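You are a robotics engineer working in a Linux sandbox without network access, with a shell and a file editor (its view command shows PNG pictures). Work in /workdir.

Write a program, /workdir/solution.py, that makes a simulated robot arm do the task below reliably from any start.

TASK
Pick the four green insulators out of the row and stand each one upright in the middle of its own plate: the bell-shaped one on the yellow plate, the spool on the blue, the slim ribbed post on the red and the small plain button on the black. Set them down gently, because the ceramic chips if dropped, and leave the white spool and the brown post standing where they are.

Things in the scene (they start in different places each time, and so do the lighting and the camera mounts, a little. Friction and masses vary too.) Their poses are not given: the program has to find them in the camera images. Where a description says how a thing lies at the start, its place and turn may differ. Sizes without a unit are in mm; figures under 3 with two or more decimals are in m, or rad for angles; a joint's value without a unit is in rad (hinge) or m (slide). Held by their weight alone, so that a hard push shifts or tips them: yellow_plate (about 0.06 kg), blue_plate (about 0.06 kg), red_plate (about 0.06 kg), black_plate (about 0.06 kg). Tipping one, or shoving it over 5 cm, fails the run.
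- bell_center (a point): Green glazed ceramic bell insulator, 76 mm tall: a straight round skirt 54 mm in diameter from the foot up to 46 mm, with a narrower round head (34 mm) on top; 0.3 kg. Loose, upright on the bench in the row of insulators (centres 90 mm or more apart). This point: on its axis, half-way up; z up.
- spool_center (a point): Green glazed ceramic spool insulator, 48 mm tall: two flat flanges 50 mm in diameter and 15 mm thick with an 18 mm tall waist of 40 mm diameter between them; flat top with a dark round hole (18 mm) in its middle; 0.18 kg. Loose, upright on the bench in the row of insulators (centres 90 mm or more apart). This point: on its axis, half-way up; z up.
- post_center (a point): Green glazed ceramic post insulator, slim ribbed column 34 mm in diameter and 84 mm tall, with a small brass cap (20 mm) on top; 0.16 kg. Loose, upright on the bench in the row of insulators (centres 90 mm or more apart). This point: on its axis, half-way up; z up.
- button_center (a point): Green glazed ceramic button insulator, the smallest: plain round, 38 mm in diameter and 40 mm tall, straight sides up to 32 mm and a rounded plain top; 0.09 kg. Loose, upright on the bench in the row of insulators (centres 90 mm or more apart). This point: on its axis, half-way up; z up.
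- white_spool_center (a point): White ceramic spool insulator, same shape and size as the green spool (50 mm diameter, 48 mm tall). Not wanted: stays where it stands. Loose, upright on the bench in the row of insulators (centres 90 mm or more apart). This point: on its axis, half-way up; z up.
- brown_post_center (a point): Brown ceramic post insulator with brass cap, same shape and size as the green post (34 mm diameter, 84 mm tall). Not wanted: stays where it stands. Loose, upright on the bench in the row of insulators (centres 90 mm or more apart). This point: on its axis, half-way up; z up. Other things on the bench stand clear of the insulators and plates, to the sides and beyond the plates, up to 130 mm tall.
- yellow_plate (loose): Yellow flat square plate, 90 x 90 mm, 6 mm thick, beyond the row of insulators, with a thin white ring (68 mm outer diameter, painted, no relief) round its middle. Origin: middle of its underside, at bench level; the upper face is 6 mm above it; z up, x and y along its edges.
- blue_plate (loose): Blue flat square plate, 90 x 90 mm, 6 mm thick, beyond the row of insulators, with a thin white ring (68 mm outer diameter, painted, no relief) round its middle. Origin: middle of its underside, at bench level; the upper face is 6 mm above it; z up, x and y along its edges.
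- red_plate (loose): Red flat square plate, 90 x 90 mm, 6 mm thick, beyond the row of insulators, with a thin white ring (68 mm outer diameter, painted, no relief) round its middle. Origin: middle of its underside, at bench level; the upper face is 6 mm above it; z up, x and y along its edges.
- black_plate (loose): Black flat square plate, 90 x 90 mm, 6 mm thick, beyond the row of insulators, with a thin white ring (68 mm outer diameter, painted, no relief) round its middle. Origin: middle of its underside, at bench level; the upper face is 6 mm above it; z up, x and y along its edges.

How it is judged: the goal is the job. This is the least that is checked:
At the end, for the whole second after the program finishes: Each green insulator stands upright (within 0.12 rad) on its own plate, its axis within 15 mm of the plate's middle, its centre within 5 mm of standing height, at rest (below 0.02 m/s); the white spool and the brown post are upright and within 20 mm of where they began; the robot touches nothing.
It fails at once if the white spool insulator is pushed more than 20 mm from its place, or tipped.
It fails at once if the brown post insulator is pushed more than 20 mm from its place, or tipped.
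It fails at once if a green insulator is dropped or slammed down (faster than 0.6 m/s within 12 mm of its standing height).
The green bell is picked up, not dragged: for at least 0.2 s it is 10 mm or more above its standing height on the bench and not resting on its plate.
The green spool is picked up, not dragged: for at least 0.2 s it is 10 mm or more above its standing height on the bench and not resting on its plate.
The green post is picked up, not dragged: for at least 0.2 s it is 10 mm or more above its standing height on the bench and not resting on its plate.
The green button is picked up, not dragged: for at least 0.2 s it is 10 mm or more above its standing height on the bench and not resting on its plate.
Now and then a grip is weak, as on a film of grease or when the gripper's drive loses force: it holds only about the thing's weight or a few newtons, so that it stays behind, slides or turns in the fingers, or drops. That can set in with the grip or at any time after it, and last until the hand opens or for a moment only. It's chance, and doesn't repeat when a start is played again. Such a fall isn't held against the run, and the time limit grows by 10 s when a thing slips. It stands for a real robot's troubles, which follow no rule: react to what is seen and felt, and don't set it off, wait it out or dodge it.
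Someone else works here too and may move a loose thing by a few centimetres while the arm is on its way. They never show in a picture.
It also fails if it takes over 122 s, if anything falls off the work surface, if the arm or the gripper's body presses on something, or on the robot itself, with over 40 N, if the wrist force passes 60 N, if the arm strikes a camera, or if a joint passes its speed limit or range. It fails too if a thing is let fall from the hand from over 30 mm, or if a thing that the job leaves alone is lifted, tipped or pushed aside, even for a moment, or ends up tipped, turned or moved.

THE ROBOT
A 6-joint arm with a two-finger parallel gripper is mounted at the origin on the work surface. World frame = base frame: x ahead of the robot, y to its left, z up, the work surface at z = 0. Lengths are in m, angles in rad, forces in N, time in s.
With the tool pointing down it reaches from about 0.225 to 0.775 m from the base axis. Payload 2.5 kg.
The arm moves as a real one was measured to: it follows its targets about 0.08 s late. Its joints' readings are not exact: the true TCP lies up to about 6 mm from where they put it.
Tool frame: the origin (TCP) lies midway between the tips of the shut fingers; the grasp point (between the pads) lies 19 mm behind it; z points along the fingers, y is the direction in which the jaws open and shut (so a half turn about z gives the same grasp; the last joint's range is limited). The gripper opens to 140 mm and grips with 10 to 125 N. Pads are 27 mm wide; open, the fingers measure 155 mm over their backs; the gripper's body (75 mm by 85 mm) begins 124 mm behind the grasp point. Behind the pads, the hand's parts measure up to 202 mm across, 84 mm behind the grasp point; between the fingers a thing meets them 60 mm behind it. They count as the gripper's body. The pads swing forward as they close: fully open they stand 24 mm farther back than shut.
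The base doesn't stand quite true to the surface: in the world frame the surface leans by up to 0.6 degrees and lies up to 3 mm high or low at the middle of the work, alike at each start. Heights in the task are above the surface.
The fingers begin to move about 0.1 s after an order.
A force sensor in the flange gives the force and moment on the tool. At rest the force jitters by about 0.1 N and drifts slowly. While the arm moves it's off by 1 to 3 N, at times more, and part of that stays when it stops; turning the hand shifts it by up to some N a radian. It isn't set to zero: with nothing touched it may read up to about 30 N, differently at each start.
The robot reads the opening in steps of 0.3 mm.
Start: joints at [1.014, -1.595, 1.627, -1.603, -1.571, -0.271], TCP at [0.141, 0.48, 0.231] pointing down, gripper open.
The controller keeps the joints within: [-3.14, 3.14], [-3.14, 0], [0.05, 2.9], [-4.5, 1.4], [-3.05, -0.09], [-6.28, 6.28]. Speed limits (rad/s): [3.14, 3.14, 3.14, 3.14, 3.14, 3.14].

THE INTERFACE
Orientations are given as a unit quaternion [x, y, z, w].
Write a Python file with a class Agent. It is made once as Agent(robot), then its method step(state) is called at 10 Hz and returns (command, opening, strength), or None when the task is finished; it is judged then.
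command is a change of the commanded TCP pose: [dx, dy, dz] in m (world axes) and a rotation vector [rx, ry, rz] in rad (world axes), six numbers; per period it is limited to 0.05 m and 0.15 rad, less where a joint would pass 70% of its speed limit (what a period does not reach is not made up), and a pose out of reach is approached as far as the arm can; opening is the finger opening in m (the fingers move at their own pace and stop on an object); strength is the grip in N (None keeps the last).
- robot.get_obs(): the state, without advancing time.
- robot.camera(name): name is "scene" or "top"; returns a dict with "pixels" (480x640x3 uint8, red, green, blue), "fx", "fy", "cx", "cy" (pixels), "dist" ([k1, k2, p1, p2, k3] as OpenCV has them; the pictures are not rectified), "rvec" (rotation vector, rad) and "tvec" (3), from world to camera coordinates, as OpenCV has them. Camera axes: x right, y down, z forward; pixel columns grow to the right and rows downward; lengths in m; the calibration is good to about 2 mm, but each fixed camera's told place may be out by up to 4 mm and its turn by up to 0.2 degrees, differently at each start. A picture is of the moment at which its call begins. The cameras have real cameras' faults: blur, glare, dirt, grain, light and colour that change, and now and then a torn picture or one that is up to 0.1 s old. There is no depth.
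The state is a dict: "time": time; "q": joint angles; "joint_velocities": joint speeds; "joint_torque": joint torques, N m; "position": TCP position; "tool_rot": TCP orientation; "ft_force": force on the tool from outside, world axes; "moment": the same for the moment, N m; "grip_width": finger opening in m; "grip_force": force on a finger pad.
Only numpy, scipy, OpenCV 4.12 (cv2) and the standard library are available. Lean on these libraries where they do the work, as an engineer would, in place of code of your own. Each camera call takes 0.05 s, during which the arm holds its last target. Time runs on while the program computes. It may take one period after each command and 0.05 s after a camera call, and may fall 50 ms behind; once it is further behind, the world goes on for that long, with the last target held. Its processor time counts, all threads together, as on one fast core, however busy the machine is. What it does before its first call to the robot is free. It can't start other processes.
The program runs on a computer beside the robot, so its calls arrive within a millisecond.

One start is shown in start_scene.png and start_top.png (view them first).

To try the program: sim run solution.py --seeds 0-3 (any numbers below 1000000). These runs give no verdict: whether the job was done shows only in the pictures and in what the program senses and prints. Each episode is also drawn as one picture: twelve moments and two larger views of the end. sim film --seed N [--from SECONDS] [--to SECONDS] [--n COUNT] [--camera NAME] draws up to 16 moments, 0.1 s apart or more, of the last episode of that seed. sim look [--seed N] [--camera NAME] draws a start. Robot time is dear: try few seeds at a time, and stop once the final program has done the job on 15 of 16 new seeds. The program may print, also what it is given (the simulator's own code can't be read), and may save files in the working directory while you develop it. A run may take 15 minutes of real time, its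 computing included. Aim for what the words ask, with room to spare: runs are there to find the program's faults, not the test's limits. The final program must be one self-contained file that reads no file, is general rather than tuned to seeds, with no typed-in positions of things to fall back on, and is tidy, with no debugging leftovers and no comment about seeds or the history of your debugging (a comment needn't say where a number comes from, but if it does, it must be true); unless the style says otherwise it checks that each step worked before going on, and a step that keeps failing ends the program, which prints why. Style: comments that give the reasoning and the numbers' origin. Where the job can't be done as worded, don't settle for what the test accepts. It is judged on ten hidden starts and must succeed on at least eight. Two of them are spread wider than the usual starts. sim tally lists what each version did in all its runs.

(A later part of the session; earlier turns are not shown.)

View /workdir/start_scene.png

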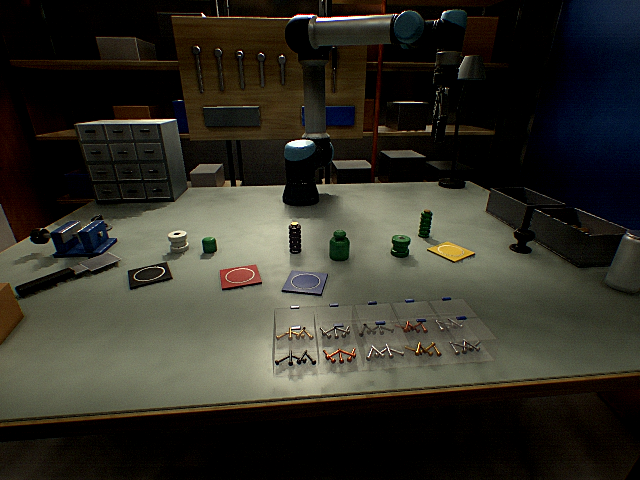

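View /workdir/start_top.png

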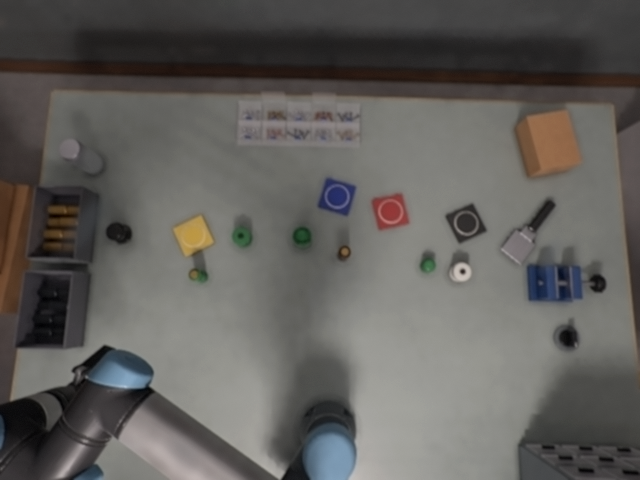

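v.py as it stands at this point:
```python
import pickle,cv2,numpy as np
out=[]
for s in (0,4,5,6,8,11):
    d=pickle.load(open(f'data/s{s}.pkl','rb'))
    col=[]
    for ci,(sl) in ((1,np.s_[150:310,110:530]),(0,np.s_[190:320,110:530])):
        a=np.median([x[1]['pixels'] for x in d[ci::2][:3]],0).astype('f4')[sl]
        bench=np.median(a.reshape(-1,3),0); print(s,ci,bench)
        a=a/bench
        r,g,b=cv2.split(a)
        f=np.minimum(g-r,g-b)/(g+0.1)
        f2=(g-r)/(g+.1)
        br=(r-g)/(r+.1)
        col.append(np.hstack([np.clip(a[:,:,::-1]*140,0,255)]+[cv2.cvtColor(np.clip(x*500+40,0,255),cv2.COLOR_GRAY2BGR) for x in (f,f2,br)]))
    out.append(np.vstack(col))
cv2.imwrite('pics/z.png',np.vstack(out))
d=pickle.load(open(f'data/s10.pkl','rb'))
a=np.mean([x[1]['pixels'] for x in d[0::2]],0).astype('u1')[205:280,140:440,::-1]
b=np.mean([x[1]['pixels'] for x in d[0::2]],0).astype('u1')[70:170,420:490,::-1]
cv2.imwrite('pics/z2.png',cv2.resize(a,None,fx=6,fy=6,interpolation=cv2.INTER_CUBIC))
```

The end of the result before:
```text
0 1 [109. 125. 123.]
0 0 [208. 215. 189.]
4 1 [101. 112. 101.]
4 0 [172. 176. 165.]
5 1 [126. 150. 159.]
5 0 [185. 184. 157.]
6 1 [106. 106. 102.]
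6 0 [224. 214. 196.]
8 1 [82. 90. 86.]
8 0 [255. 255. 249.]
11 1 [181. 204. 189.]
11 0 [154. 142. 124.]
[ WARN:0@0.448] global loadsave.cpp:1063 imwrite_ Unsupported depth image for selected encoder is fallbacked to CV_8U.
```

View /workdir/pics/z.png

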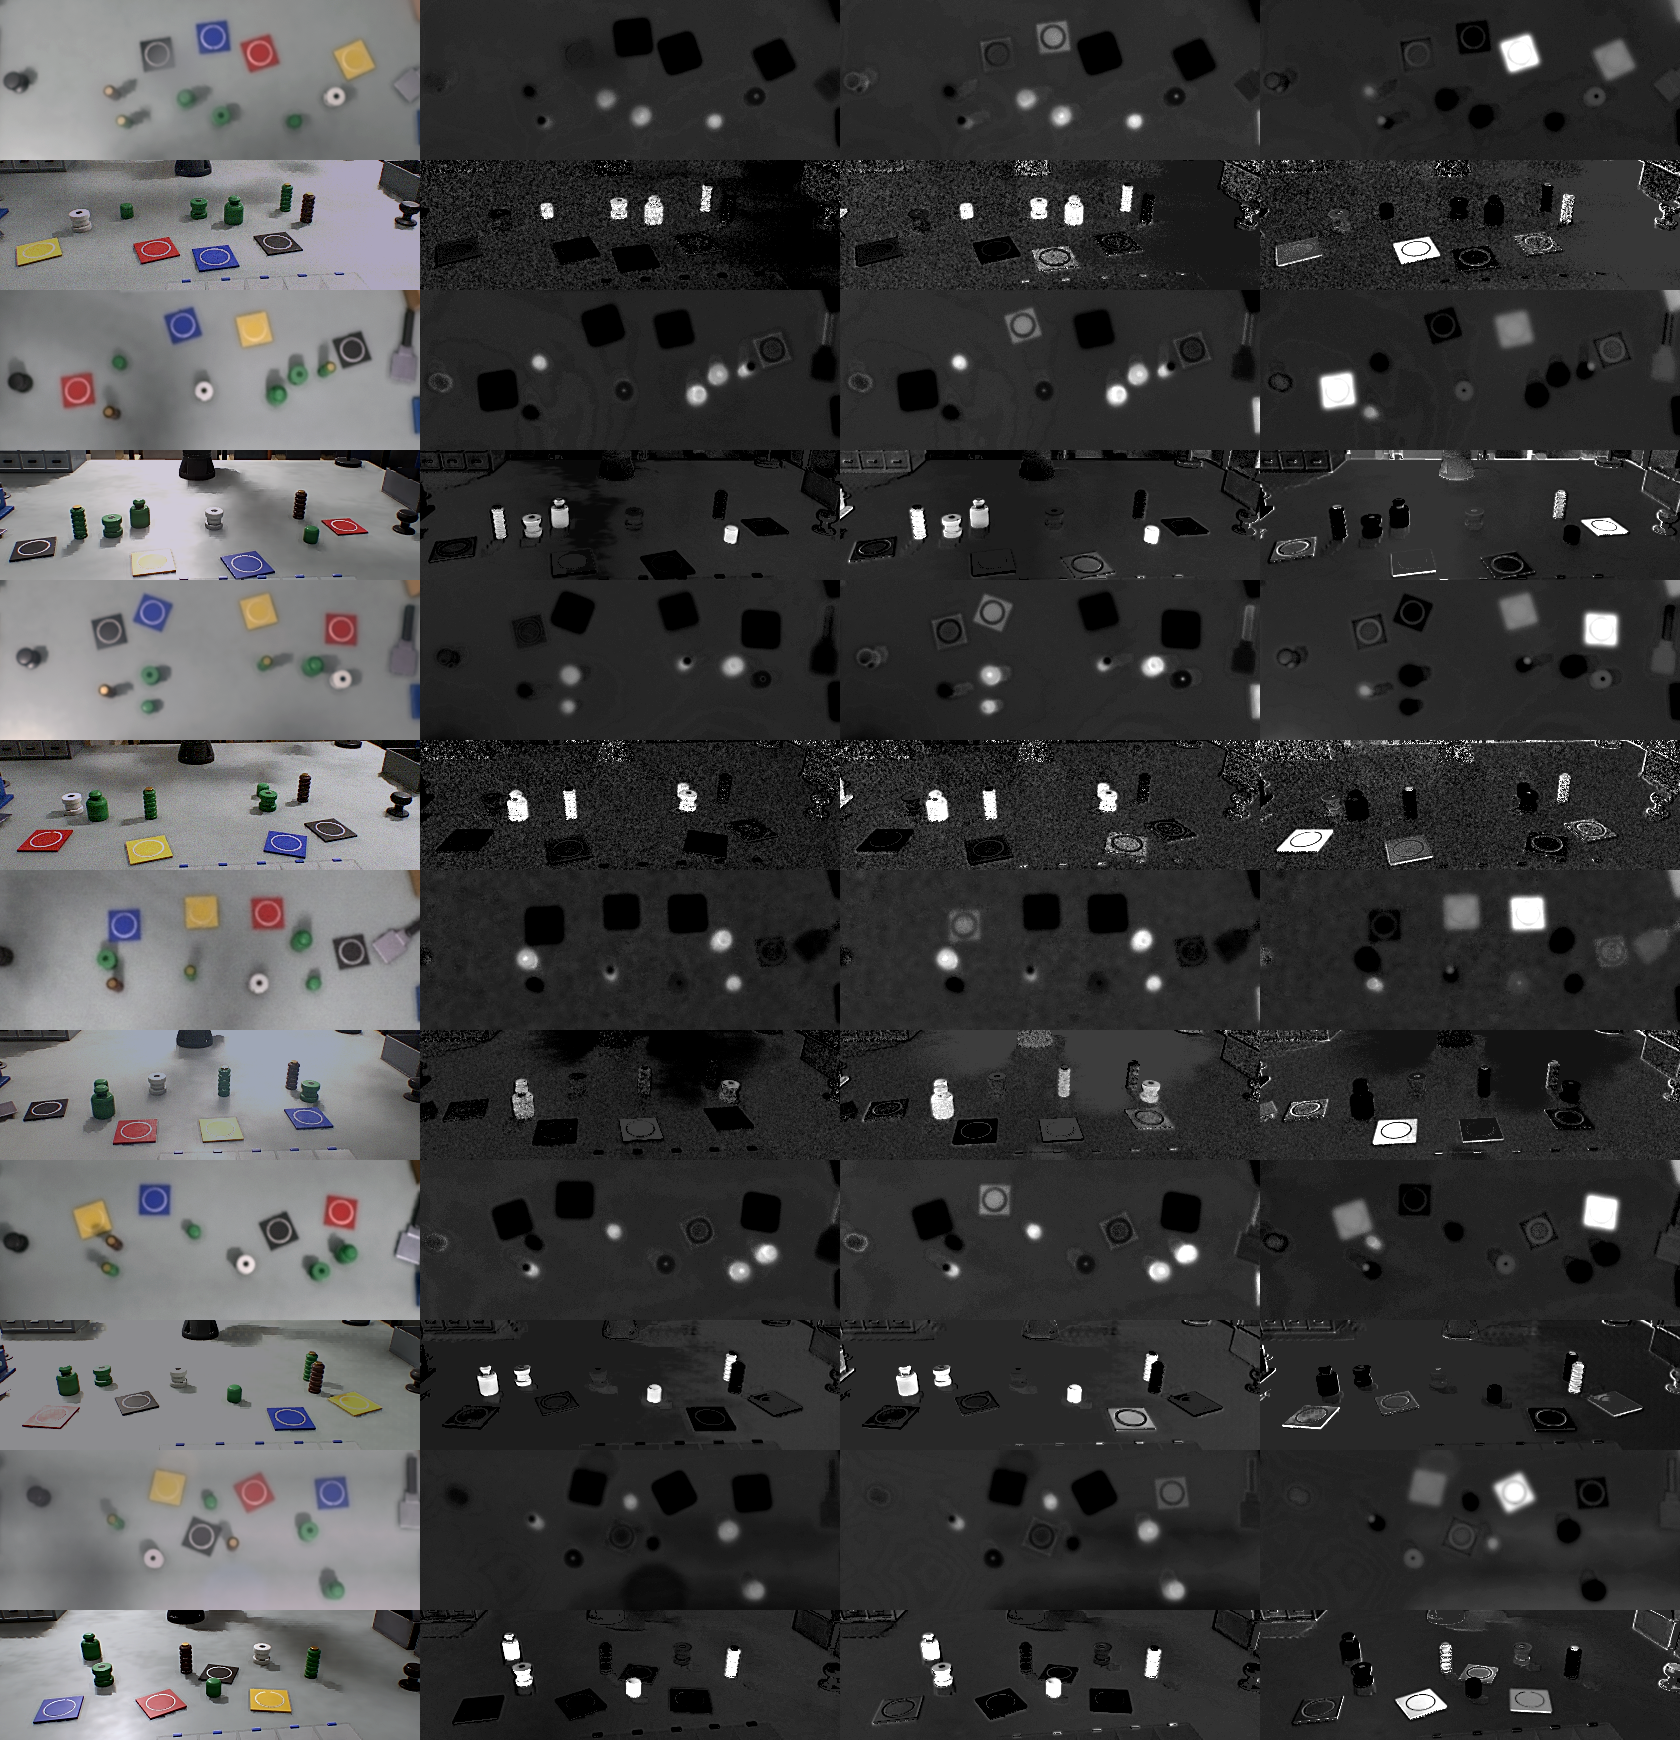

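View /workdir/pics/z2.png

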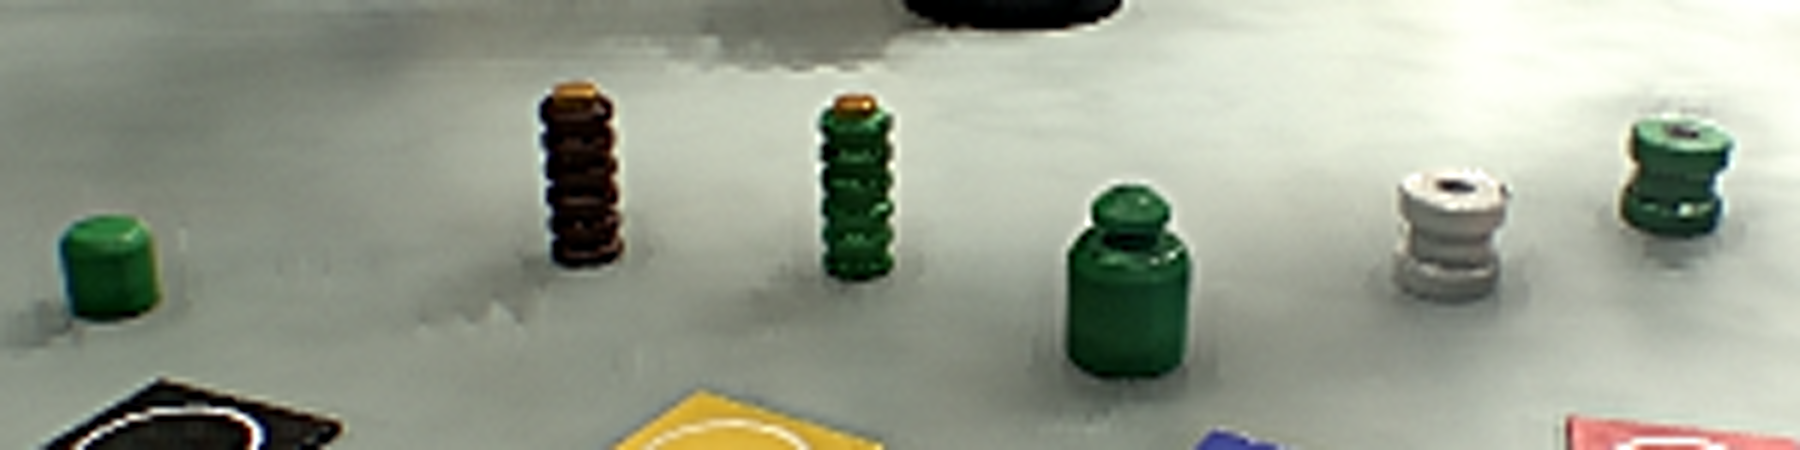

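```bash
cd /workdir; cat > p1.py <<'E'
"""Stand four green insulators on their plates."""
import itertools
from dataclasses import dataclass, field, replace

import cv2
import numpy as np
from scipy import ndimage, optimize, sparse
from scipy.sparse import csgraph
from scipy.spatial.transform import Rotation

cv2.setNumThreads(1)  # processor time of all threads counts, and the images are small
MM = 1e-3

# ---------------------------------------------------------------- the things

# Outlines as (height, radius) in mm. The main sizes are the task's; shoulders, necks and domes
# are read off the scene camera's pictures.
OUTLINES = {
    "bell": [(0, 27), (46, 27), (54, 17), (57, 12), (62, 17), (69, 16), (76, 7)],
    "spool": [(0, 25), (15, 25), (15, 20), (33, 20), (33, 25), (48, 25)],
    "post": [(0, 16), (3, 17), (76, 17), (79, 13)],
    "button": [(0, 19), (32, 19), (37, 16), (40, 9)],
}
HEIGHT = {"bell": 76 * MM, "spool": 48 * MM, "post": 84 * MM, "button": 40 * MM, "plate": 6 * MM}
RADIUS = {"bell": 27 * MM, "spool": 25 * MM, "post": 17 * MM, "button": 19 * MM, "plate": 64 * MM}
PLATE_OF = {"bell": "yellow", "spool": "blue", "post": "red", "button": "black"}
# Plate colours over the bench's colour (red, green, blue), as the top camera shows them.
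PLATE_RGB = {"yellow": (1.5, 1.2, 0.55), "blue": (0.4, 0.45, 1.05), "red": (1.3, 0.4, 0.45),
             "black": (0.5, 0.5, 0.5)}


def disc(z, r):
    """Points round a level circle; sizes in mm, points in m."""
    a = np.linspace(0, 2 * np.pi, 20, endpoint=False)
    return np.c_[r * np.cos(a), r * np.sin(a), np.full(a.size, z)] * MM


def box(xs, ys, zs):
    """The corners of a box; sizes in mm, points in m."""
    return np.array(list(itertools.product(xs, ys, zs))) * MM


def convex_pieces(shape, colour):
    """A thing as convex pieces in drawing order, each with its value in the thing's colour map
    (the bench is 0 there)."""
    if shape == "plate":
        return [(box((-45, 45), (-45, 45), (0, 6)), -1.0), (disc(6, 34), 0.5), (disc(6, 30.5), -1.0)]
    rings = [disc(z, r) for z, r in OUTLINES[shape]]
    pieces = [(np.vstack(pair), 1.0) for pair in zip(rings, rings[1:])]
    if shape == "post":
        pieces.append((np.vstack([disc(79, 10), disc(84, 10)]), 1.0 if colour == "brown" else -0.3))
    if colour == "white":
        pieces.append((disc(48, 9), -1.5))
    return pieces


@dataclass(eq=False)
class Thing:
    """An insulator or a plate. `pos` is its centre, with z above the bench."""
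    shape: str
    colour: str
    pos: np.ndarray = None
    yaw: float = 0.0       # of a plate's edges, or from foot to head of a lying insulator
    lying: bool = False
    pieces: list = field(default=None, repr=False)

    def __post_init__(self):
        self.pieces = self.pieces or convex_pieces(self.shape, self.colour)

    def __str__(self):
        return f"{self.colour} {self.shape}"

    @property
    def height(self):
        return HEIGHT[self.shape]

    @property
    def radius(self):
        return RADIUS[self.shape]

    @property
    def xy(self):
        return self.pos[:2]

    @property
    def map_name(self):
        return self.colour if self.colour in ("green", "brown") else "pale"

    def at(self, xy, floor=0.0, **changes):
        """A copy that rests at `xy`, on something `floor` high."""
        copy = replace(self, **changes)
        copy.pos = np.r_[xy, floor + (copy.radius if copy.lying else copy.height / 2)]
        return copy

    def hulls(self):
        turn = Rotation.from_euler("yz", [np.pi / 2 * self.lying, self.yaw]).as_matrix()
        return [(points - (0, 0, self.height / 2)) @ turn.T + self.pos for points, _ in self.pieces]


# ---------------------------------------------------------------- the robot's shape

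# Denavit-Hartenberg table (d, a, alpha) of a UR5e, which reproduces the given start pose.
ARM_DH = [(0.1625, 0, np.pi / 2), (0, -0.425, 0), (0, -0.3922, 0),
          (0.1333, 0, np.pi / 2), (0.0997, 0, -np.pi / 2), (0.0996, 0, 0)]


def tool_rotation(state):
    return Rotation.from_quat(state["tool_rot"])


def pad_setback(width):
    """How far the fingertips stand behind the TCP: they swing on an arc, 24 mm back when open."""
    return 24 * MM * (width / 0.14) ** 2


def hand_hulls(width):
    """The hand's convex parts in the tool frame, from the task's sizes."""
    half, tip = width / 2 / MM, -pad_setback(width) / MM
    parts = [box((-40, 40), (-43, 43), (-300, -143))]
    for side in (-1, 1):
        parts.append(box((-14, 14), (side * half, side * (half + 9)), (tip - 60, tip)))
        parts.append(np.vstack([box((-14, 14), (side * half, side * (half + 14)), (tip - 50,)),
                                box((-20, 20), (side * (half + 33),), (tip - 65, tip - 85)),
                                box((-20, 20), (0, side * 50), (-150,))]))
    return parts


def robot_hulls(state):
    """Convex parts that cover hand and arm, in the world frame."""
    turn = tool_rotation(state)
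    hulls = [turn.apply(part) + state["position"] for part in hand_hulls(state["grip_width"])]
    frame = np.diag([-1.0, -1.0, 1.0, 1.0])
    origins, axes = [], []
    for angle, (d, a, alpha) in zip(state["q"], ARM_DH):
        link = np.eye(4)
        link[:3, :3] = Rotation.from_euler("ZX", [angle, alpha]).as_matrix()
        link[:3, 3] = a * np.cos(angle), a * np.sin(angle), d
        frame = frame @ link
        origins.append(frame[:3, 3])
        axes.append(frame[:3, 2])
    aside = 0.138 * axes[0]  # the upper arm runs beside the plane of the forearm
    chain = [origins[0], origins[0] + aside, origins[1] + aside, *origins[1:]]
    ring = disc(0, 1000)
    ball = np.vstack([ring, ring[:, [0, 2, 1]], ring[:, [2, 1, 0]]])
    for start, end, radius in zip(chain, chain[1:], (0.09, 0.075, 0.085, 0.065, 0.075, 0.075, 0.065)):
        hulls.append(np.vstack([start + radius * ball, end + radius * ball]))
    return hulls


# ---------------------------------------------------------------- seeing

@dataclass
class Sighting:
    """Where one camera shows a thing's centre."""
    pixel: np.ndarray
    fit: float            # correlation of picture and model, at most 1
    share: float          # how much of the model was in sight
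    weight: np.ndarray    # square root of the information matrix, 1/px


class Camera:
    """A fixed camera: its calibration and the colour maps of its latest picture."""
    FINE = 4  # models are drawn this many times finer than the picture

    def __init__(self, name, blur):
        self.name = name
        self.blur = blur  # px
        self.error = np.zeros(6)  # turn and shift of the camera against its told mount

    def load(self, shots, hulls):
        """Take in pictures of one still moment; `hulls` cover the robot."""
        told = shots[0]
        self.matrix = np.array([[told["fx"], 0, told["cx"]], [0, told["fy"], told["cy"]], [0, 0, 1]])
        self.dist = np.asarray(told["dist"], float)
        self.told = Rotation.from_rotvec(told["rvec"]), np.asarray(told["tvec"], float)
        self.set_error(self.error)
        pixels = [shot["pixels"] for shot in shots]
        if len(pixels) == 3:  # the median of three is rid of a torn picture and of some grain
            low, high = cv2.min(*pixels[:2]), cv2.max(*pixels[:2])
            pixels = [cv2.max(low, cv2.min(high, pixels[2]))]
        image = cv2.GaussianBlur(pixels[0].astype(np.float32), (0, 0), 0.7)

        # Most of the work area is bare bench, so its median colour gives the light's colour.
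        area = np.mgrid[0.3:0.75:20j, -0.4:0.4:30j, 0:0:1j].reshape(3, -1).T
        u, v = np.clip(self.project(area), 0, (639, 479)).astype(int).T
        self.rgb = image / np.maximum(np.median(image[v, u], axis=0), 1)
        r, g, b = cv2.split(self.rgb)
        # Ratios make the maps blind to shading; the 0.15 keeps grain in dark places down.
        self.maps = {"green": np.clip(np.minimum(g - r, g - b) / (g + 0.15), 0, 0.3),
                     "brown": np.clip((r - g) / (r + 0.15), 0, 0.3),
                     "pale": 0.4 * np.minimum(np.minimum(r, g), b)}
        self.robot_mask = self.cover(hulls)

    def set_error(self, error):
        self.error = error
        nudge = Rotation.from_rotvec(error[:3])
        turn = nudge * self.told[0]
        self.rvec, self.tvec = turn.as_rotvec(), nudge.apply(self.told[1]) + error[3:]
        self.place = -turn.inv().apply(self.tvec)

    def project(self, points):
        points = np.asarray(points, float)
        pixels = cv2.projectPoints(points.reshape(-1, 3), self.rvec, self.tvec, self.matrix, self.dist)[0]
        return pixels.reshape(points.shape[:-1] + (2,))

    def on_plane(self, pixel, z):
        """The (x, y) at height z that is seen at `pixel`."""
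        ray = cv2.undistortPoints(np.array([[pixel]], float), self.matrix, self.dist).ravel()
        ray = Rotation.from_rotvec(self.rvec).inv().apply([*ray, 1])
        return (self.place + ray * (z - self.place[2]) / ray[2])[:2]

    def outlines(self, hulls):
        pixels = self.project(np.vstack(hulls)).astype(np.float32)
        return [cv2.convexHull(part)[:, 0] for part in np.split(pixels, np.cumsum([len(h) for h in hulls])[:-1])]

    def cover(self, hulls):
        """Mask of the pixels that `hulls` cover, with a pixel to spare."""
        mask = np.zeros(self.rgb.shape[:2], np.uint8)
        for outline in self.outlines(hulls) if hulls else ():
            cv2.fillConvexPoly(mask, np.round(np.clip(outline, -2000, 2000) * 16).astype(np.int32), 1, shift=4)
        return cv2.dilate(mask, np.ones((3, 3), np.uint8))

    def usable(self, thing, others):
        """Mask of the pixels that neither the robot nor other things hide or confuse."""
        def disturbs(other):
            if other.shape == "plate":
                return thing.colour != "green"
            nearer = np.linalg.norm(other.pos - self.place) < np.linalg.norm(thing.pos - self.place)
            return nearer or thing.colour != "green" or other.colour == "green"
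        hulls = [hull for other in others if disturbs(other) for hull in other.hulls()]
        return 1 - (self.robot_mask | self.cover(hulls))

    def draw(self, thing):
        """The thing as its colour map should show it: template, its support and its corner pixel."""
        outlines = self.outlines(thing.hulls())
        points = np.vstack(outlines)
        corner = np.floor(points.min(0)).astype(int) - 5
        size = np.ceil(points.max(0)).astype(int) + 6 - corner
        canvas = np.zeros(size[::-1] * self.FINE, np.float32)
        for outline, (_, value) in zip(outlines, thing.pieces):
            fine = (outline - corner + 0.5) * self.FINE - 0.5
            cv2.fillConvexPoly(canvas, np.round(fine * 16).astype(np.int32), value, shift=4)
        template = cv2.resize(canvas, tuple(size), interpolation=cv2.INTER_AREA)
        support = cv2.dilate((template != 0).astype(np.float32),
                             cv2.getStructuringElement(cv2.MORPH_ELLIPSE, (9, 9)))
        template = cv2.GaussianBlur(template, (0, 0), self.blur)
        return (template if thing.map_name == "pale" else np.maximum(template, 0)), support, corner

    def sight(self, thing, usable, reach):
        """Best match of the thing's model within `reach` m of where it is thought to be, or None
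        if too little of it would be in sight. OpenCV's normalised correlation can only mask the
        template, not the picture, so it is put together here from plain correlations."""
        template, support, corner = self.draw(thing)
        pad = int(reach * self.matrix[0, 0] / np.linalg.norm(thing.pos - self.place)) + 2
        size = np.array(template.shape[::-1]) + 2 * pad
        shift = np.c_[np.eye(2), pad - corner]
        picture, mask = (cv2.warpAffine(image, shift, tuple(size), flags=cv2.INTER_NEAREST).astype(np.float32)
                         for image in (self.maps[thing.map_name], usable))

        def total(image, kernel):
            return cv2.matchTemplate(mask * image, support * kernel, cv2.TM_CCORR).astype(float)

        count = np.maximum(total(1, 1), 1)
        sum_p, sum_t = total(picture, 1), total(1, template)
        # A floor of 0.01 on the picture's spread keeps bare bench from matching by chance.
        var_p = np.maximum(total(picture ** 2, 1) - sum_p ** 2 / count, 0) + count * 0.01 ** 2
        var_t = np.maximum(total(1, template ** 2) - sum_t ** 2 / count, 1e-3)
        fit = (total(picture, template) - sum_p * sum_t / count) / np.sqrt(var_p * var_t)
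        share = var_t / (support.sum() * template[support > 0].var())
        if share[pad, pad] < 0.25:
            return None
        inner = np.where(share > 0.2, fit, -1)[1:-1, 1:-1]
        row, col = np.add(np.unravel_index(inner.argmax(), inner.shape), 1)

        # A paraboloid through the peak gives its place between pixels, and how sharp it is.
        near = fit[row - 1:row + 2, col - 1:col + 2]
        slope = np.array([near[1, 2] - near[1, 0], near[2, 1] - near[0, 1]]) / 2
        cross = (near[0, 2] + near[2, 0] - near[0, 0] - near[2, 2]) / 4
        bend = np.array([[2 * near[1, 1] - near[1, 0] - near[1, 2], cross],
                         [cross, 2 * near[1, 1] - near[0, 1] - near[2, 1]]])
        values, vectors = np.linalg.eigh(bend)
        values = np.clip(values, 1e-3, 0.06)
        step = np.clip(vectors @ (vectors.T @ slope / values), -1, 1)
        weight = np.sqrt(20 * values * share[row, col] / max(1 - near[1, 1], 0.08))[:, None] * vectors.T
        pixel = self.project(thing.pos) + (col - pad, row - pad) + step
        return Sighting(pixel, near[1, 1], share[row, col], weight)

    def spots(self, image, count, spacing):
        """Pixels of the highest peaks of `image` that lie within the arm's reach."""
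        peaks = (image == ndimage.maximum_filter(image, spacing)) & (self.robot_mask == 0) & (image > 0)
        found = []
        for row, col in sorted(zip(*np.nonzero(peaks)), key=lambda peak: -image[peak]):
            x, y = self.on_plane((col, row), 0.03)
            if x > 0 and 0.2 < np.hypot(x, y) < 0.82:
                found.append((col, row))
                if len(found) == count:
                    break
        return found
E
cat > p2.py <<'E'


class World:
    """What is known of the things on the bench."""
    GOOD_FIT = 0.7

    def __init__(self):
        self.top, self.scene = Camera("top", blur=1.5), Camera("scene", blur=0.8)
        self.cameras = (self.top, self.scene)
        self.things = {}

    def others(self, thing):
        return [other for name, other in self.things.items() if name != str(thing)]

    def floor_at(self, xy):
        """Height of what an insulator at `xy` stands on."""
        for plate in self.things.values():
            if plate.shape == "plate":
                local = Rotation.from_euler("z", -plate.yaw).apply([*(xy - plate.xy), 0])
                if np.abs(local).max() < 45 * MM:
                    return plate.height
        return 0.0

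    def sightings(self, thing, reach, others=None):
        others = self.others(thing) if others is None else others
        found = {camera: camera.sight(thing, camera.usable(thing, others), reach) for camera in self.cameras}
        return {camera: seen for camera, seen in found.items() if seen}

    def triangulate(self, thing, sightings):
        """The thing moved, at its height, to where the sightings put it."""
        def misses(xy):
            seen = [s.weight @ (camera.project([*xy, thing.pos[2]]) - s.pixel) for camera, s in sightings.items()]
            return np.concatenate([*seen, (xy - thing.xy) / 0.03])
        return replace(thing, pos=np.r_[optimize.least_squares(misses, thing.xy, method="lm").x, thing.pos[2]])

    def turned_to_fit(self, thing, camera, yaws):
        """The thing at the yaw, and place nearby, that suit the camera's picture best, and the fit."""
        usable = camera.usable(thing, self.others(thing))
        best, best_fit = thing, -1.0
        for yaw in yaws:
            turned = replace(thing, yaw=yaw)
            seen = camera.sight(turned, usable, 0.015)
            if seen and seen.fit > best_fit:
                best_fit = seen.fit
                best = replace(turned, pos=np.r_[camera.on_plane(seen.pixel, thing.pos[2]), thing.pos[2]])
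        return best, best_fit

    def judge(self, thing, others=None):
        """Try the thing near a guess from the top camera: (its place, the fit in both cameras)."""
        others = self.others(thing) if others is None else others
        seen = self.top.sight(thing, self.top.usable(thing, others), 0.02)
        if not seen:
            return thing, 0.0
        thing = thing.at(self.top.on_plane(seen.pixel, thing.pos[2]))
        if thing.colour == "white":  # from the side it is hardly paler than the bench
            return thing, seen.fit
        views = self.sightings(thing, 0.008, others).values()
        return thing, sum(s.fit * s.share for s in views) / max(sum(s.share for s in views), 1e-6)

    def find_plates(self):
        """Plates are dark squares with a pale ring in the top camera's `pale` map."""
        top = self.top
        guess = Thing("plate", "black").at(top.on_plane((320, 240), 0))
        template, _, corner = top.draw(guess)
        centre = tuple(top.project(guess.pos) - corner)
        template = np.mean([cv2.warpAffine(template, cv2.getRotationMatrix2D(centre, angle, 1), template.shape[::-1])
                            for angle in range(0, 90, 15)], axis=0)
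        padded = cv2.copyMakeBorder(top.maps["pale"], round(centre[1]), template.shape[0] - 1 - round(centre[1]),
                                    round(centre[0]), template.shape[1] - 1 - round(centre[0]), cv2.BORDER_REPLICATE)
        response = cv2.matchTemplate(padded, template, cv2.TM_CCOEFF_NORMED)
        found, costs = [], []
        for pixel in top.spots(response, 12, 21):
            plate, fit = self.turned_to_fit(guess.at(top.on_plane(pixel, 0)), top, np.radians(range(0, 90, 15)))
            u, v = top.project(disc(0, 22) + plate.pos).astype(int).T
            rgb = np.median(top.rgb[v, u], axis=0)
            found.append((plate, fit))
            costs.append([np.linalg.norm(rgb / rgb.sum() - np.divide(ref, sum(ref))) - 0.5 * fit
                          for ref in PLATE_RGB.values()])
        fits = {}
        for index, colour in zip(*optimize.linear_sum_assignment(costs)):
            plate = replace(found[index][0], colour=list(PLATE_RGB)[colour])
            plate, fits[str(plate)] = self.turned_to_fit(plate, top, plate.yaw + np.radians([-6, -3, 0, 3, 6]))
            self.things[str(plate)] = plate
        return fits

    def blobs(self, name, size, count):
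        """Places (pixels) where a colour map of the top camera has a blob of about `size` px."""
        image = self.top.maps[name]
        return self.top.spots(cv2.GaussianBlur(image, (0, 0), size) - cv2.GaussianBlur(image, (0, 0), 3 * size),
                              count, 15)

    def find_insulators(self):
        """Try each shape on each likely blob, and keep the assignment that fits best."""
        def guess(thing, pixel):
            return thing.at(self.top.on_plane(pixel, thing.height / 2))

        greens = [Thing(shape, "green") for shape in OUTLINES]
        pixels = self.blobs("green", 3, 7)
        for _ in range(2):  # the second round knows which hides which from the scene camera
            known = [t for t in self.things.values() if t.shape != "plate"]
            tried = []
            for pixel in pixels:
                here = self.top.on_plane(pixel, 0.03)
                others = [t for t in known if np.linalg.norm(t.xy - here) > 0.04]
                tried.append([self.judge(guess(thing, pixel), others) for thing in greens])
            rows, cols = optimize.linear_sum_assignment([[fit for _, fit in row] for row in tried], maximize=True)
            self.table=np.array([[fit for _, fit in row] for row in tried])
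            chosen = [tried[row][col] for row, col in zip(rows, cols)]
            pixels = [pixels[row] for row in rows]
            self.things.update({str(thing): thing for thing, _ in chosen})
        for thing, size in ((Thing("spool", "white"), 4), (Thing("post", "brown"), 2)):
            blobs = self.blobs(thing.map_name, size, 20)
            chosen.append(max((self.judge(guess(thing, pixel)) for pixel in blobs), key=lambda pair: pair[1]))
            self.things[str(thing)] = chosen[-1][0]
        return {str(thing): fit for thing, fit in chosen}

    def align_cameras(self):
        """Adjust both cameras' mounts and all places together, until the cameras agree."""
        things = list(self.things.values())
        seen = [(index, camera, s) for index, thing in enumerate(things)
                for camera, s in self.sightings(thing, 0.015).items() if s.fit > self.GOOD_FIT
                and (camera is self.top or thing.colour != "white")]
        # About half the task's bounds on the mounts; the bench's height and lean act like a
        # further shift and turn of both cameras.
        spread = np.tile([np.radians(0.12)] * 3 + [2.5 * MM] * 3, 2)
        start = np.array([thing.pos for thing in things])

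        def misses(values):
            for camera, error in zip(self.cameras, (values[:12] * spread).reshape(2, 6)):
                camera.set_error(error)
            moves = values[12:].reshape(-1, 2)
            points = start + np.c_[moves * MM, np.zeros(len(things))]
            pixels = {camera: camera.project(points) for camera in self.cameras}
            return np.concatenate([*(s.weight @ (pixels[camera][index] - s.pixel) for index, camera, s in seen),
                                   values[:12], moves.ravel() / 30])

        values = optimize.least_squares(misses, np.zeros(12 + 2 * len(things)), loss="soft_l1", ftol=1e-3).x
        self.res=misses(values); self.seen=seen
        for thing, move in zip(things, values[12:].reshape(-1, 2)):
            thing.pos = thing.pos + np.r_[move * MM, 0]

    def survey(self):
        """Find everything afresh. Returns the names of the things that weren't made out."""
        self.things = {}
        fits = self.find_plates() | self.find_insulators()
        self.fits=fits
        missing = [name for name, fit in fits.items() if fit < 0.55]
        if not missing:
            self.align_cameras()
        return missing
E
cat p1.py p2.py > per.py
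cat > t.py <<'E'
import pickle,time,sys
from per import *
np.set_printoptions(precision=2,suppress=True,linewidth=200)
st={'q':np.array([ 1.013688, -1.594512,  1.627236, -1.603488, -1.5708  , -0.271344]),'position':np.array([0.14095512, 0.47971134, 0.23118574]),'tool_rot':np.array([ 8.00590677e-01,  5.99211622e-01, 0,0]),'grip_width':.14}
ims=[]
for s in range(12):
    d=pickle.load(open(f'data/s{s}.pkl','rb'))
    w=World(); t=time.process_time()
    w.scene.load([x[1] for x in d[0::2][:3]],robot_hulls(st)); w.top.load([x[1] for x in d[1::2][:3]],robot_hulls(st))
    t1=time.process_time()
    m=w.survey()
    print(s,m,'cpu',round(t1-t,2),round(time.process_time()-t1,2),{k:round(float(v),2) for k,v in w.fits.items()})
    print('  margin',[(round(r.max(),2),round(np.sort(r)[-2],2)) for r in w.table.astype(float).tolist() for r in [np.array(r)]].__str__().replace('np.float64',''))
    o=''
    for th in w.things.values():
        ss=w.sightings(th,.01); o+=f' | {str(th)[:9]} '+' '.join(f'{c.name[0]}{x.fit:.2f}{(c.on_plane(x.pixel,th.pos[2])-th.xy)*1e3}' for c,x in ss.items())
    print(o)
    row=[]
    for c in w.cameras:
        im=cv2.resize(np.clip(c.rgb[:,:,::-1]*140,0,255).astype('u1'),None,fx=2,fy=2,interpolation=cv2.INTER_CUBIC)
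        for th in w.things.values():
            p=np.vstack(c.outlines(th.hulls()))
            cv2.polylines(im,[((cv2.convexHull(p)*2+.5)*16).astype('i4')],True,(255,0,255),1,cv2.LINE_AA,4)
            cv2.putText(im,th.colour[:3] if th.colour!='green' else th.shape,tuple((p.max(0)*2).astype(int)),0,.4,(0,0,0))
        m=cv2.resize(c.robot_mask,None,fx=2,fy=2); im[m>0,2]=200
        if s==0: cv2.imwrite(f'pics/m_{c.name}.png',im)
        row.append(im[300:620,200:1100] if c is w.top else im[360:680,200:1100])
    ims.append(np.hstack(row))
cv2.imwrite('pics/z.png',np.vstack(ims[:6]));cv2.imwrite('pics/z2.png',np.vstack(ims[6:]))
E
python3 t.py
```

```text
0 [] cpu 0.03 1.12 {'red plate': 0.97, 'blue plate': 0.96, 'yellow plate': 0.79, 'black plate': 0.88, 'green button': 0.96, 'green spool': 0.95, 'green bell': 0.94, 'green post': 0.81, 'white spool': 0.79, 'brown post': 0.75}
  margin [((0.96), (0.74)), ((0.95), (0.86)), ((0.94), (0.9)), ((0.81), (0.63))]
 | red plate t0.97[0.08 0.18] s0.96[3.34 0.11] | blue plat t0.96[-0.49 -0.36] s0.94[ 3.15 -0.29] | yellow pl t0.79[-2.91 -0.5 ] s0.82[1.95 0.64] | black pla t0.88[-0.37  1.04] s0.96[-1.54  0.32] | green but t0.98[ 0.35 -0.37] s0.94[-3.67 -0.04] | green spo t0.95[-0.36 -1.3 ] s0.94[0.94 1.4 ] | green bel t0.91[1.07 1.07] s0.96[-3.85  0.09] | green pos t0.76[ 0.35 -0.73] s0.85[-4.6   1.87] | white spo t0.80[0.7  0.46] s0.24[-31.16  -1.34] | brown pos t0.80[6.4 9.5] s0.82[-0.   -0.91]
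1 [] cpu 0.03 0.96 {'red plate': 0.98, 'blue plate': 0.96, 'yellow plate': 0.86, 'black plate': 0.95, 'green bell': 0.76, 'green button': 0.97, 'green post': 0.8, 'green spool': 0.94, 'white spool': 0.78, 'brown post': 0.61}
  margin [((0.76), (0.74)), ((0.97), (0.76)), ((0.8), (0.68)), ((0.94), (0.85))]
 | red plate t0.98[-0.01 -0.01] s0.96[2.56 1.42] | blue plat t0.96[-0.47  0.1 ] s0.93[-2.67 -0.03] | yellow pl t0.86[-0.76 -0.55] s0.74[0.63 0.81] | black pla t0.95[-0.3   0.32] s0.89[-4.15 -0.27] | green bel t0.96[ 0.   -0.01] s0.55[-20.09   0.34] | green but t0.98[0.25 0.25] s0.93[-5.11 -0.68] | green pos t0.90[-0.02 -0.  ] s0.69[-12.59   1.78] | green spo t0.97[ 1.04 -1.06] s0.90[-2.82  0.87] | white spo t0.79[ 0.71 -0.03] s0.09[-35.12  -5.46] | brown pos t0.87[ 0.04 -0.  ] s0.33[-17.42  -1.82]
2 ['white spool'] cpu 0.02 0.89 {'red plate': 0.96, 'black plate': 0.97, 'blue plate': 0.95, 'yellow plate': 0.83, 'green button': 0.96, 'green bell': 0.97, 'green spool': 0.95, 'green post': 0.9, 'white spool': 0.47, 'brown post': 0.94}
  margin [((0.96), (0.78)), ((0.97), (0.91)), ((0.95), (0.87)), ((0.9), (0.73))]
 | red plate t0.96[-0.05  0.04] s0.95[-0.39  1.3 ] | black pla t0.97[ 0.05 -0.09] s0.95[-2.99  0.23] | blue plat t0.95[-0.01 -0.  ] s0.96[-0.99  0.12] | yellow pl t0.83[ 0.01 -0.09] s0.91[-1.41  4.04] | green but t0.98[0.04 0.02] s0.93[-7.25  1.23] | green bel t0.98[-0.    0.15] s0.97[-10.     1.24] | green spo t0.98[ 0.02 -0.02] s0.93[-6.52  0.79] | green pos t0.84[-0.7  -0.04] s0.95[-5.97  1.23] | white spo t0.48[-0.01  0.08] s0.21[ 31.29 -34.07] | brown pos t0.93[ 0.05 -0.03] s0.95[-8.22 -3.22]
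3 [] cpu 0.02 0.97 {'red plate': 0.95, 'blue plate': 0.96, 'black plate': 0.95, 'yellow plate': 0.81, 'green bell': 0.96, 'green button': 0.97, 'green spool': 0.96, 'green post': 0.89, 'white spool': 0.82, 'brown post': 0.9}
  margin [((0.96), (0.91)), ((0.97), (0.77)), ((0.96), (0.87)), ((0.89), (0.68))]
 | red plate t0.95[ 0.02 -0.22] s0.97[3.17 0.63] | blue plat t0.96[-0.72  0.06] s0.95[0.5  0.53] | black pla t0.95[-0.36  0.24] s0.98[ 1.79 -0.85] | yellow pl t0.81[-4.81 -1.54] s0.95[-1.59 -0.04] | green bel t0.97[ 0.56 -0.49] s0.95[-3.73 -0.37] | green but t0.98[ 0.25 -0.1 ] s0.96[-2.33 -0.  ] | green spo t0.98[ 0.03 -0.05] s0.95[-0.2   0.01] | green pos t0.85[-0.55  1.67] s0.95[-2.    0.48] | white spo t0.82[0.31 0.04] s0.39[-6.96  2.16] | brown pos t0.87[ 1.71 10.38] s0.92[-3.25 -0.53]
4 [] cpu 0.02 0.93 {'yellow plate': 0.82, 'blue plate': 0.96, 'red plate': 0.96, 'black plate': 0.96, 'green button': 0.94, 'green bell': 0.89, 'green post': 0.85, 'green spool': 0.89, 'white spool': 0.82, 'brown post': 0.89}
  margin [((0.94), (0.75)), ((0.89), (0.87)), ((0.85), (0.68)), ((0.89), (0.82))]
 | yellow pl t0.81[ 0.02 -0.08] s0.39[ 7.81 -2.42] | blue plat t0.96[-0.77 -0.4 ] s0.82[1.17 0.37] | red plate t0.96[-0.54 -0.32] s0.95[ 1.95 -0.66] | black pla t0.96[-0.41  0.13] s0.93[0.85 0.35] | green but t0.98[0.36 0.25] s0.90[-2.86  0.9 ] | green bel t0.97[ 0.21 -0.19] s0.80[-7.3  -0.51] | green pos t0.92[0.21 0.08] s0.78[-7.8  -1.84] | green spo t0.97[ 0.3  -0.01] s0.81[-4.73 -0.82] | white spo t0.83[-0.64  0.73] s-0.19[-34.39 -11.64] | brown pos t0.92[1.04 2.99] s0.87[-5.14  0.11]
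5 [] cpu 0.01 0.92 {'red plate': 0.96, 'blue plate': 0.97, 'yellow plate': 0.82, 'black plate': 0.95, 'green bell': 0.95, 'green button': 0.95, 'green spool': 0.95, 'green post': 0.9, 'white spool': 0.81, 'brown post': 0.84}
  margin [((0.95), (0.91)), ((0.95), (0.78)), ((0.95), (0.91)), ((0.9), (0.71))]
 | red plate t0.96[-0.64  0.45] s0.96[-1.27 -0.91] | blue plat t0.96[-0.52 -0.73] s0.92[ 3.94 -1.24] | yellow pl t0.82[-1.   -1.79] s0.86[2.92 0.71] | black pla t0.95[-0.49  0.12] s0.95[ 2.79 -1.14] | green bel t0.96[ 0.85 -0.78] s0.94[-5.95 -1.83] | green but t0.96[0.12 0.51] s0.95[-0.98  0.52] | green spo t0.97[0.53 0.45] s0.92[-3.9  -0.47] | green pos t0.87[ 0.81 -0.58] s0.93[-3.6 -0.7] | white spo t0.82[-0.8  -0.19] s0.22[-32.87   3.54] | brown pos t0.86[4.29 9.03] s0.86[-1.89 -0.46]
6 [] cpu 0.02 0.97 {'red plate': 0.97, 'yellow plate': 0.82, 'black plate': 0.96, 'blue plate': 0.92, 'green button': 0.94, 'green bell': 0.92, 'green spool': 0.81, 'green post': 0.61, 'white spool': 0.8, 'brown post': 0.69}
  margin [((0.94), (0.75)), ((0.95), (0.92)), ((0.81), (0.75)), ((0.61), (0.47))]
 | red plate t0.96[-0.55  0.37] s0.86[ 2.36 -0.04] | yellow pl t0.82[-0.03  0.01] s0.37[ 9.06 -0.2 ] | black pla t0.96[0.25 0.13] s0.95[4.67 2.65] | blue plat t0.92[-0.05 -0.03] s0.87[-1.5   0.63] | green but t0.98[ 0.11 -0.26] s0.86[1.11 0.88] | green bel t0.97[ 0.25 -0.22] s0.84[-9.4  -1.25] | green spo t0.98[ 0.01 -0.01] s0.64[-7.4  -0.56] | green pos t0.82[ 0.09 -0.16] s0.39[-22.24   1.02] | white spo t0.81[-1.33 -0.32] s-0.20[-33.97  11.28] | brown pos t0.95[-0.01 -0.01] s0.42[-13.88  -2.03]
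7 [] cpu 0.02 1.02 {'red plate': 0.94, 'black plate': 0.97, 'blue plate': 0.95, 'yellow plate': 0.81, 'green bell': 0.96, 'green button': 0.97, 'green spool': 0.96, 'green post': 0.91, 'white spool': 0.62, 'brown post': 0.94}
  margin [((0.96), (0.91)), ((0.97), (0.75)), ((0.96), (0.86)), ((0.91), (0.73))]
 | red plate t0.94[-0.69 -0.38] s0.95[-0.07 -0.5 ] | black pla t0.96[-0.53  0.01] s0.96[3.02 0.55] | blue plat t0.95[0.35 0.1 ] s0.95[5.   3.17] | yellow pl t0.80[-6.16 -0.74] s0.92[ 5.13 -3.46] | green bel t0.95[1.25 0.78] s0.97[-2.08  0.43] | green but t0.97[ 0.2  -0.47] s0.98[-0.37  0.02] | green spo t0.97[ 0.01 -0.39] s0.95[0.46 0.41] | green pos t0.87[0.06 0.43] s0.96[-1.38  0.18] | white spo t0.62[2.78 1.87] s0.58[-4.66  2.54] | brown pos t0.95[0.29 0.52] s0.92[-5.32  0.02]
8 [] cpu 0.02 1.11 {'red plate': 0.97, 'blue plate': 0.97, 'black plate': 0.97, 'yellow plate': 0.69, 'green button': 0.96, 'green bell': 0.89, 'green spool': 0.85, 'green post': 0.81, 'white spool': 0.77, 'brown post': 0.94}
  margin [((0.96), (0.76)), ((0.89), (0.88)), ((0.88), (0.85)), ((0.81), (0.65))]
 | red plate t0.97[ 0.03 -0.  ] s0.54[3.3  1.88] | blue plat t0.96[-0.38 -0.47] s0.96[ 3.89 -1.37] | black pla t0.97[-0.15 -0.18] s0.89[1.59 0.47] | yellow pl t0.73[-8.04 -0.94] s0.90[ 0.13 -0.11] | green but t0.98[0.49 0.58] s0.95[-1.46 -0.56] | green bel t0.96[ 0.19 -0.26] s0.81[-4.46 -0.8 ] | green spo t0.97[-0.03 -0.01] s0.73[2.38 0.84] | green pos t0.91[-0.25 -0.61] s0.93[0.54 0.53] | white spo t0.78[-0.91 -0.99] s-0.20[-32.05 -15.95] | brown pos t0.94[2.29 2.92] s0.91[-4.36 -0.13]
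9 [] cpu 0.02 1.17 {'red plate': 0.97, 'blue plate': 0.97, 'black plate': 0.98, 'yellow plate': 0.77, 'green bell': 0.96, 'green button': 0.96, 'green spool': 0.94, 'green post': 0.87, 'white spool': 0.57, 'brown post': 0.93}
  margin [((0.96), (0.93)), ((0.96), (0.75)), ((0.94), (0.85)), ((0.87), (0.67))]
 | red plate t0.97[-0.44 -0.09] s0.96[1.41 0.12] | blue plat t0.97[-0.56  0.05] s0.97[3.18 1.18] | black pla t0.98[-0.22 -0.03] s0.95[ 2.36 -1.69] | yellow pl t0.77[-0.65 -2.53] s0.78[0.19 0.73] | green bel t0.97[ 0.48 -0.21] s0.96[-3.76 -0.02] | green but t0.97[ 0.38 -0.58] s0.95[-1.58  0.42] | green spo t0.97[ 0.11 -0.34] s0.92[-0.27  0.18] | green pos t0.86[0.92 1.15] s0.88[-1.37 -0.84] | white spo t0.55[-0.66 -1.47] s0.18[ 1.04 14.51] | brown pos t0.93[0.94 1.4 ] s0.92[-2.31 -0.89]
10 [] cpu 0.02 1.18 {'red plate': 0.96, 'black plate': 0.97, 'yellow plate': 0.84, 'blue plate': 0.94, 'green bell': 0.95, 'green button': 0.95, 'green spool': 0.88, 'green post': 0.84, 'white spool': 0.82, 'brown post': 0.91}
  margin [((0.95), (0.91)), ((0.95), (0.76)), ((0.88), (0.87)), ((0.84), (0.68))]
 | red plate t0.96[-0.19  0.15] s0.73[ 3.48 -1.7 ] | black pla t0.97[-0.86  0.47] s0.95[-2.91 -1.59] | yellow pl t0.83[-2.52  0.57] s0.92[ 2.22 -0.1 ] | blue plat t0.94[-0.48 -0.11] s0.86[2.09 0.04] | green bel t0.95[0.72 0.2 ] s0.95[-5.74  0.41] | green but t0.98[ 0.71 -0.96] s0.91[-3.7  -1.06] | green spo t0.97[0.22 0.31] s0.79[-2.55 -0.42] | green pos t0.77[-0.08  1.19] s0.92[-1.47 -0.22] | white spo t0.83[-1.94  1.65] s-0.23[-36.56  23.37] | brown pos t0.95[ 1.1  -2.11] s0.87[-8.37  0.7 ]
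11 [] cpu 0.02 1.12 {'red plate': 0.95, 'yellow plate': 0.81, 'blue plate': 0.95, 'black plate': 0.91, 'green button': 0.96, 'green bell': 0.87, 'green spool': 0.88, 'green post': 0.93, 'white spool': 0.82, 'brown post': 0.88}
  margin [((0.96), (0.74)), ((0.88), (0.87)), ((0.88), (0.87)), ((0.93), (0.75))]
 | red plate t0.95[-0.27 -0.13] s0.77[1.82 0.36] | yellow pl t0.81[-1.3   2.85] s0.91[-1.97  0.45] | blue plat t0.95[-0.42  0.4 ] s0.75[3.45 0.81] | black pla t0.91[-0.31 -0.02] s0.89[3.04 0.61] | green but t0.97[ 0.22 -0.37] s0.95[-0.69 -0.13] | green bel t0.89[ 0.42 -0.6 ] s0.84[-4.88  0.19] | green spo t0.97[0.19 0.03] s0.78[-3.3  -0.91] | green pos t0.93[0.63 0.61] s0.93[-3.06  0.63] | white spo t0.82[2.32 0.75] s0.07[-36.24   1.95] | brown pos t0.92[ 0.13 -0.26] s0.83[-6.77  0.81]
```

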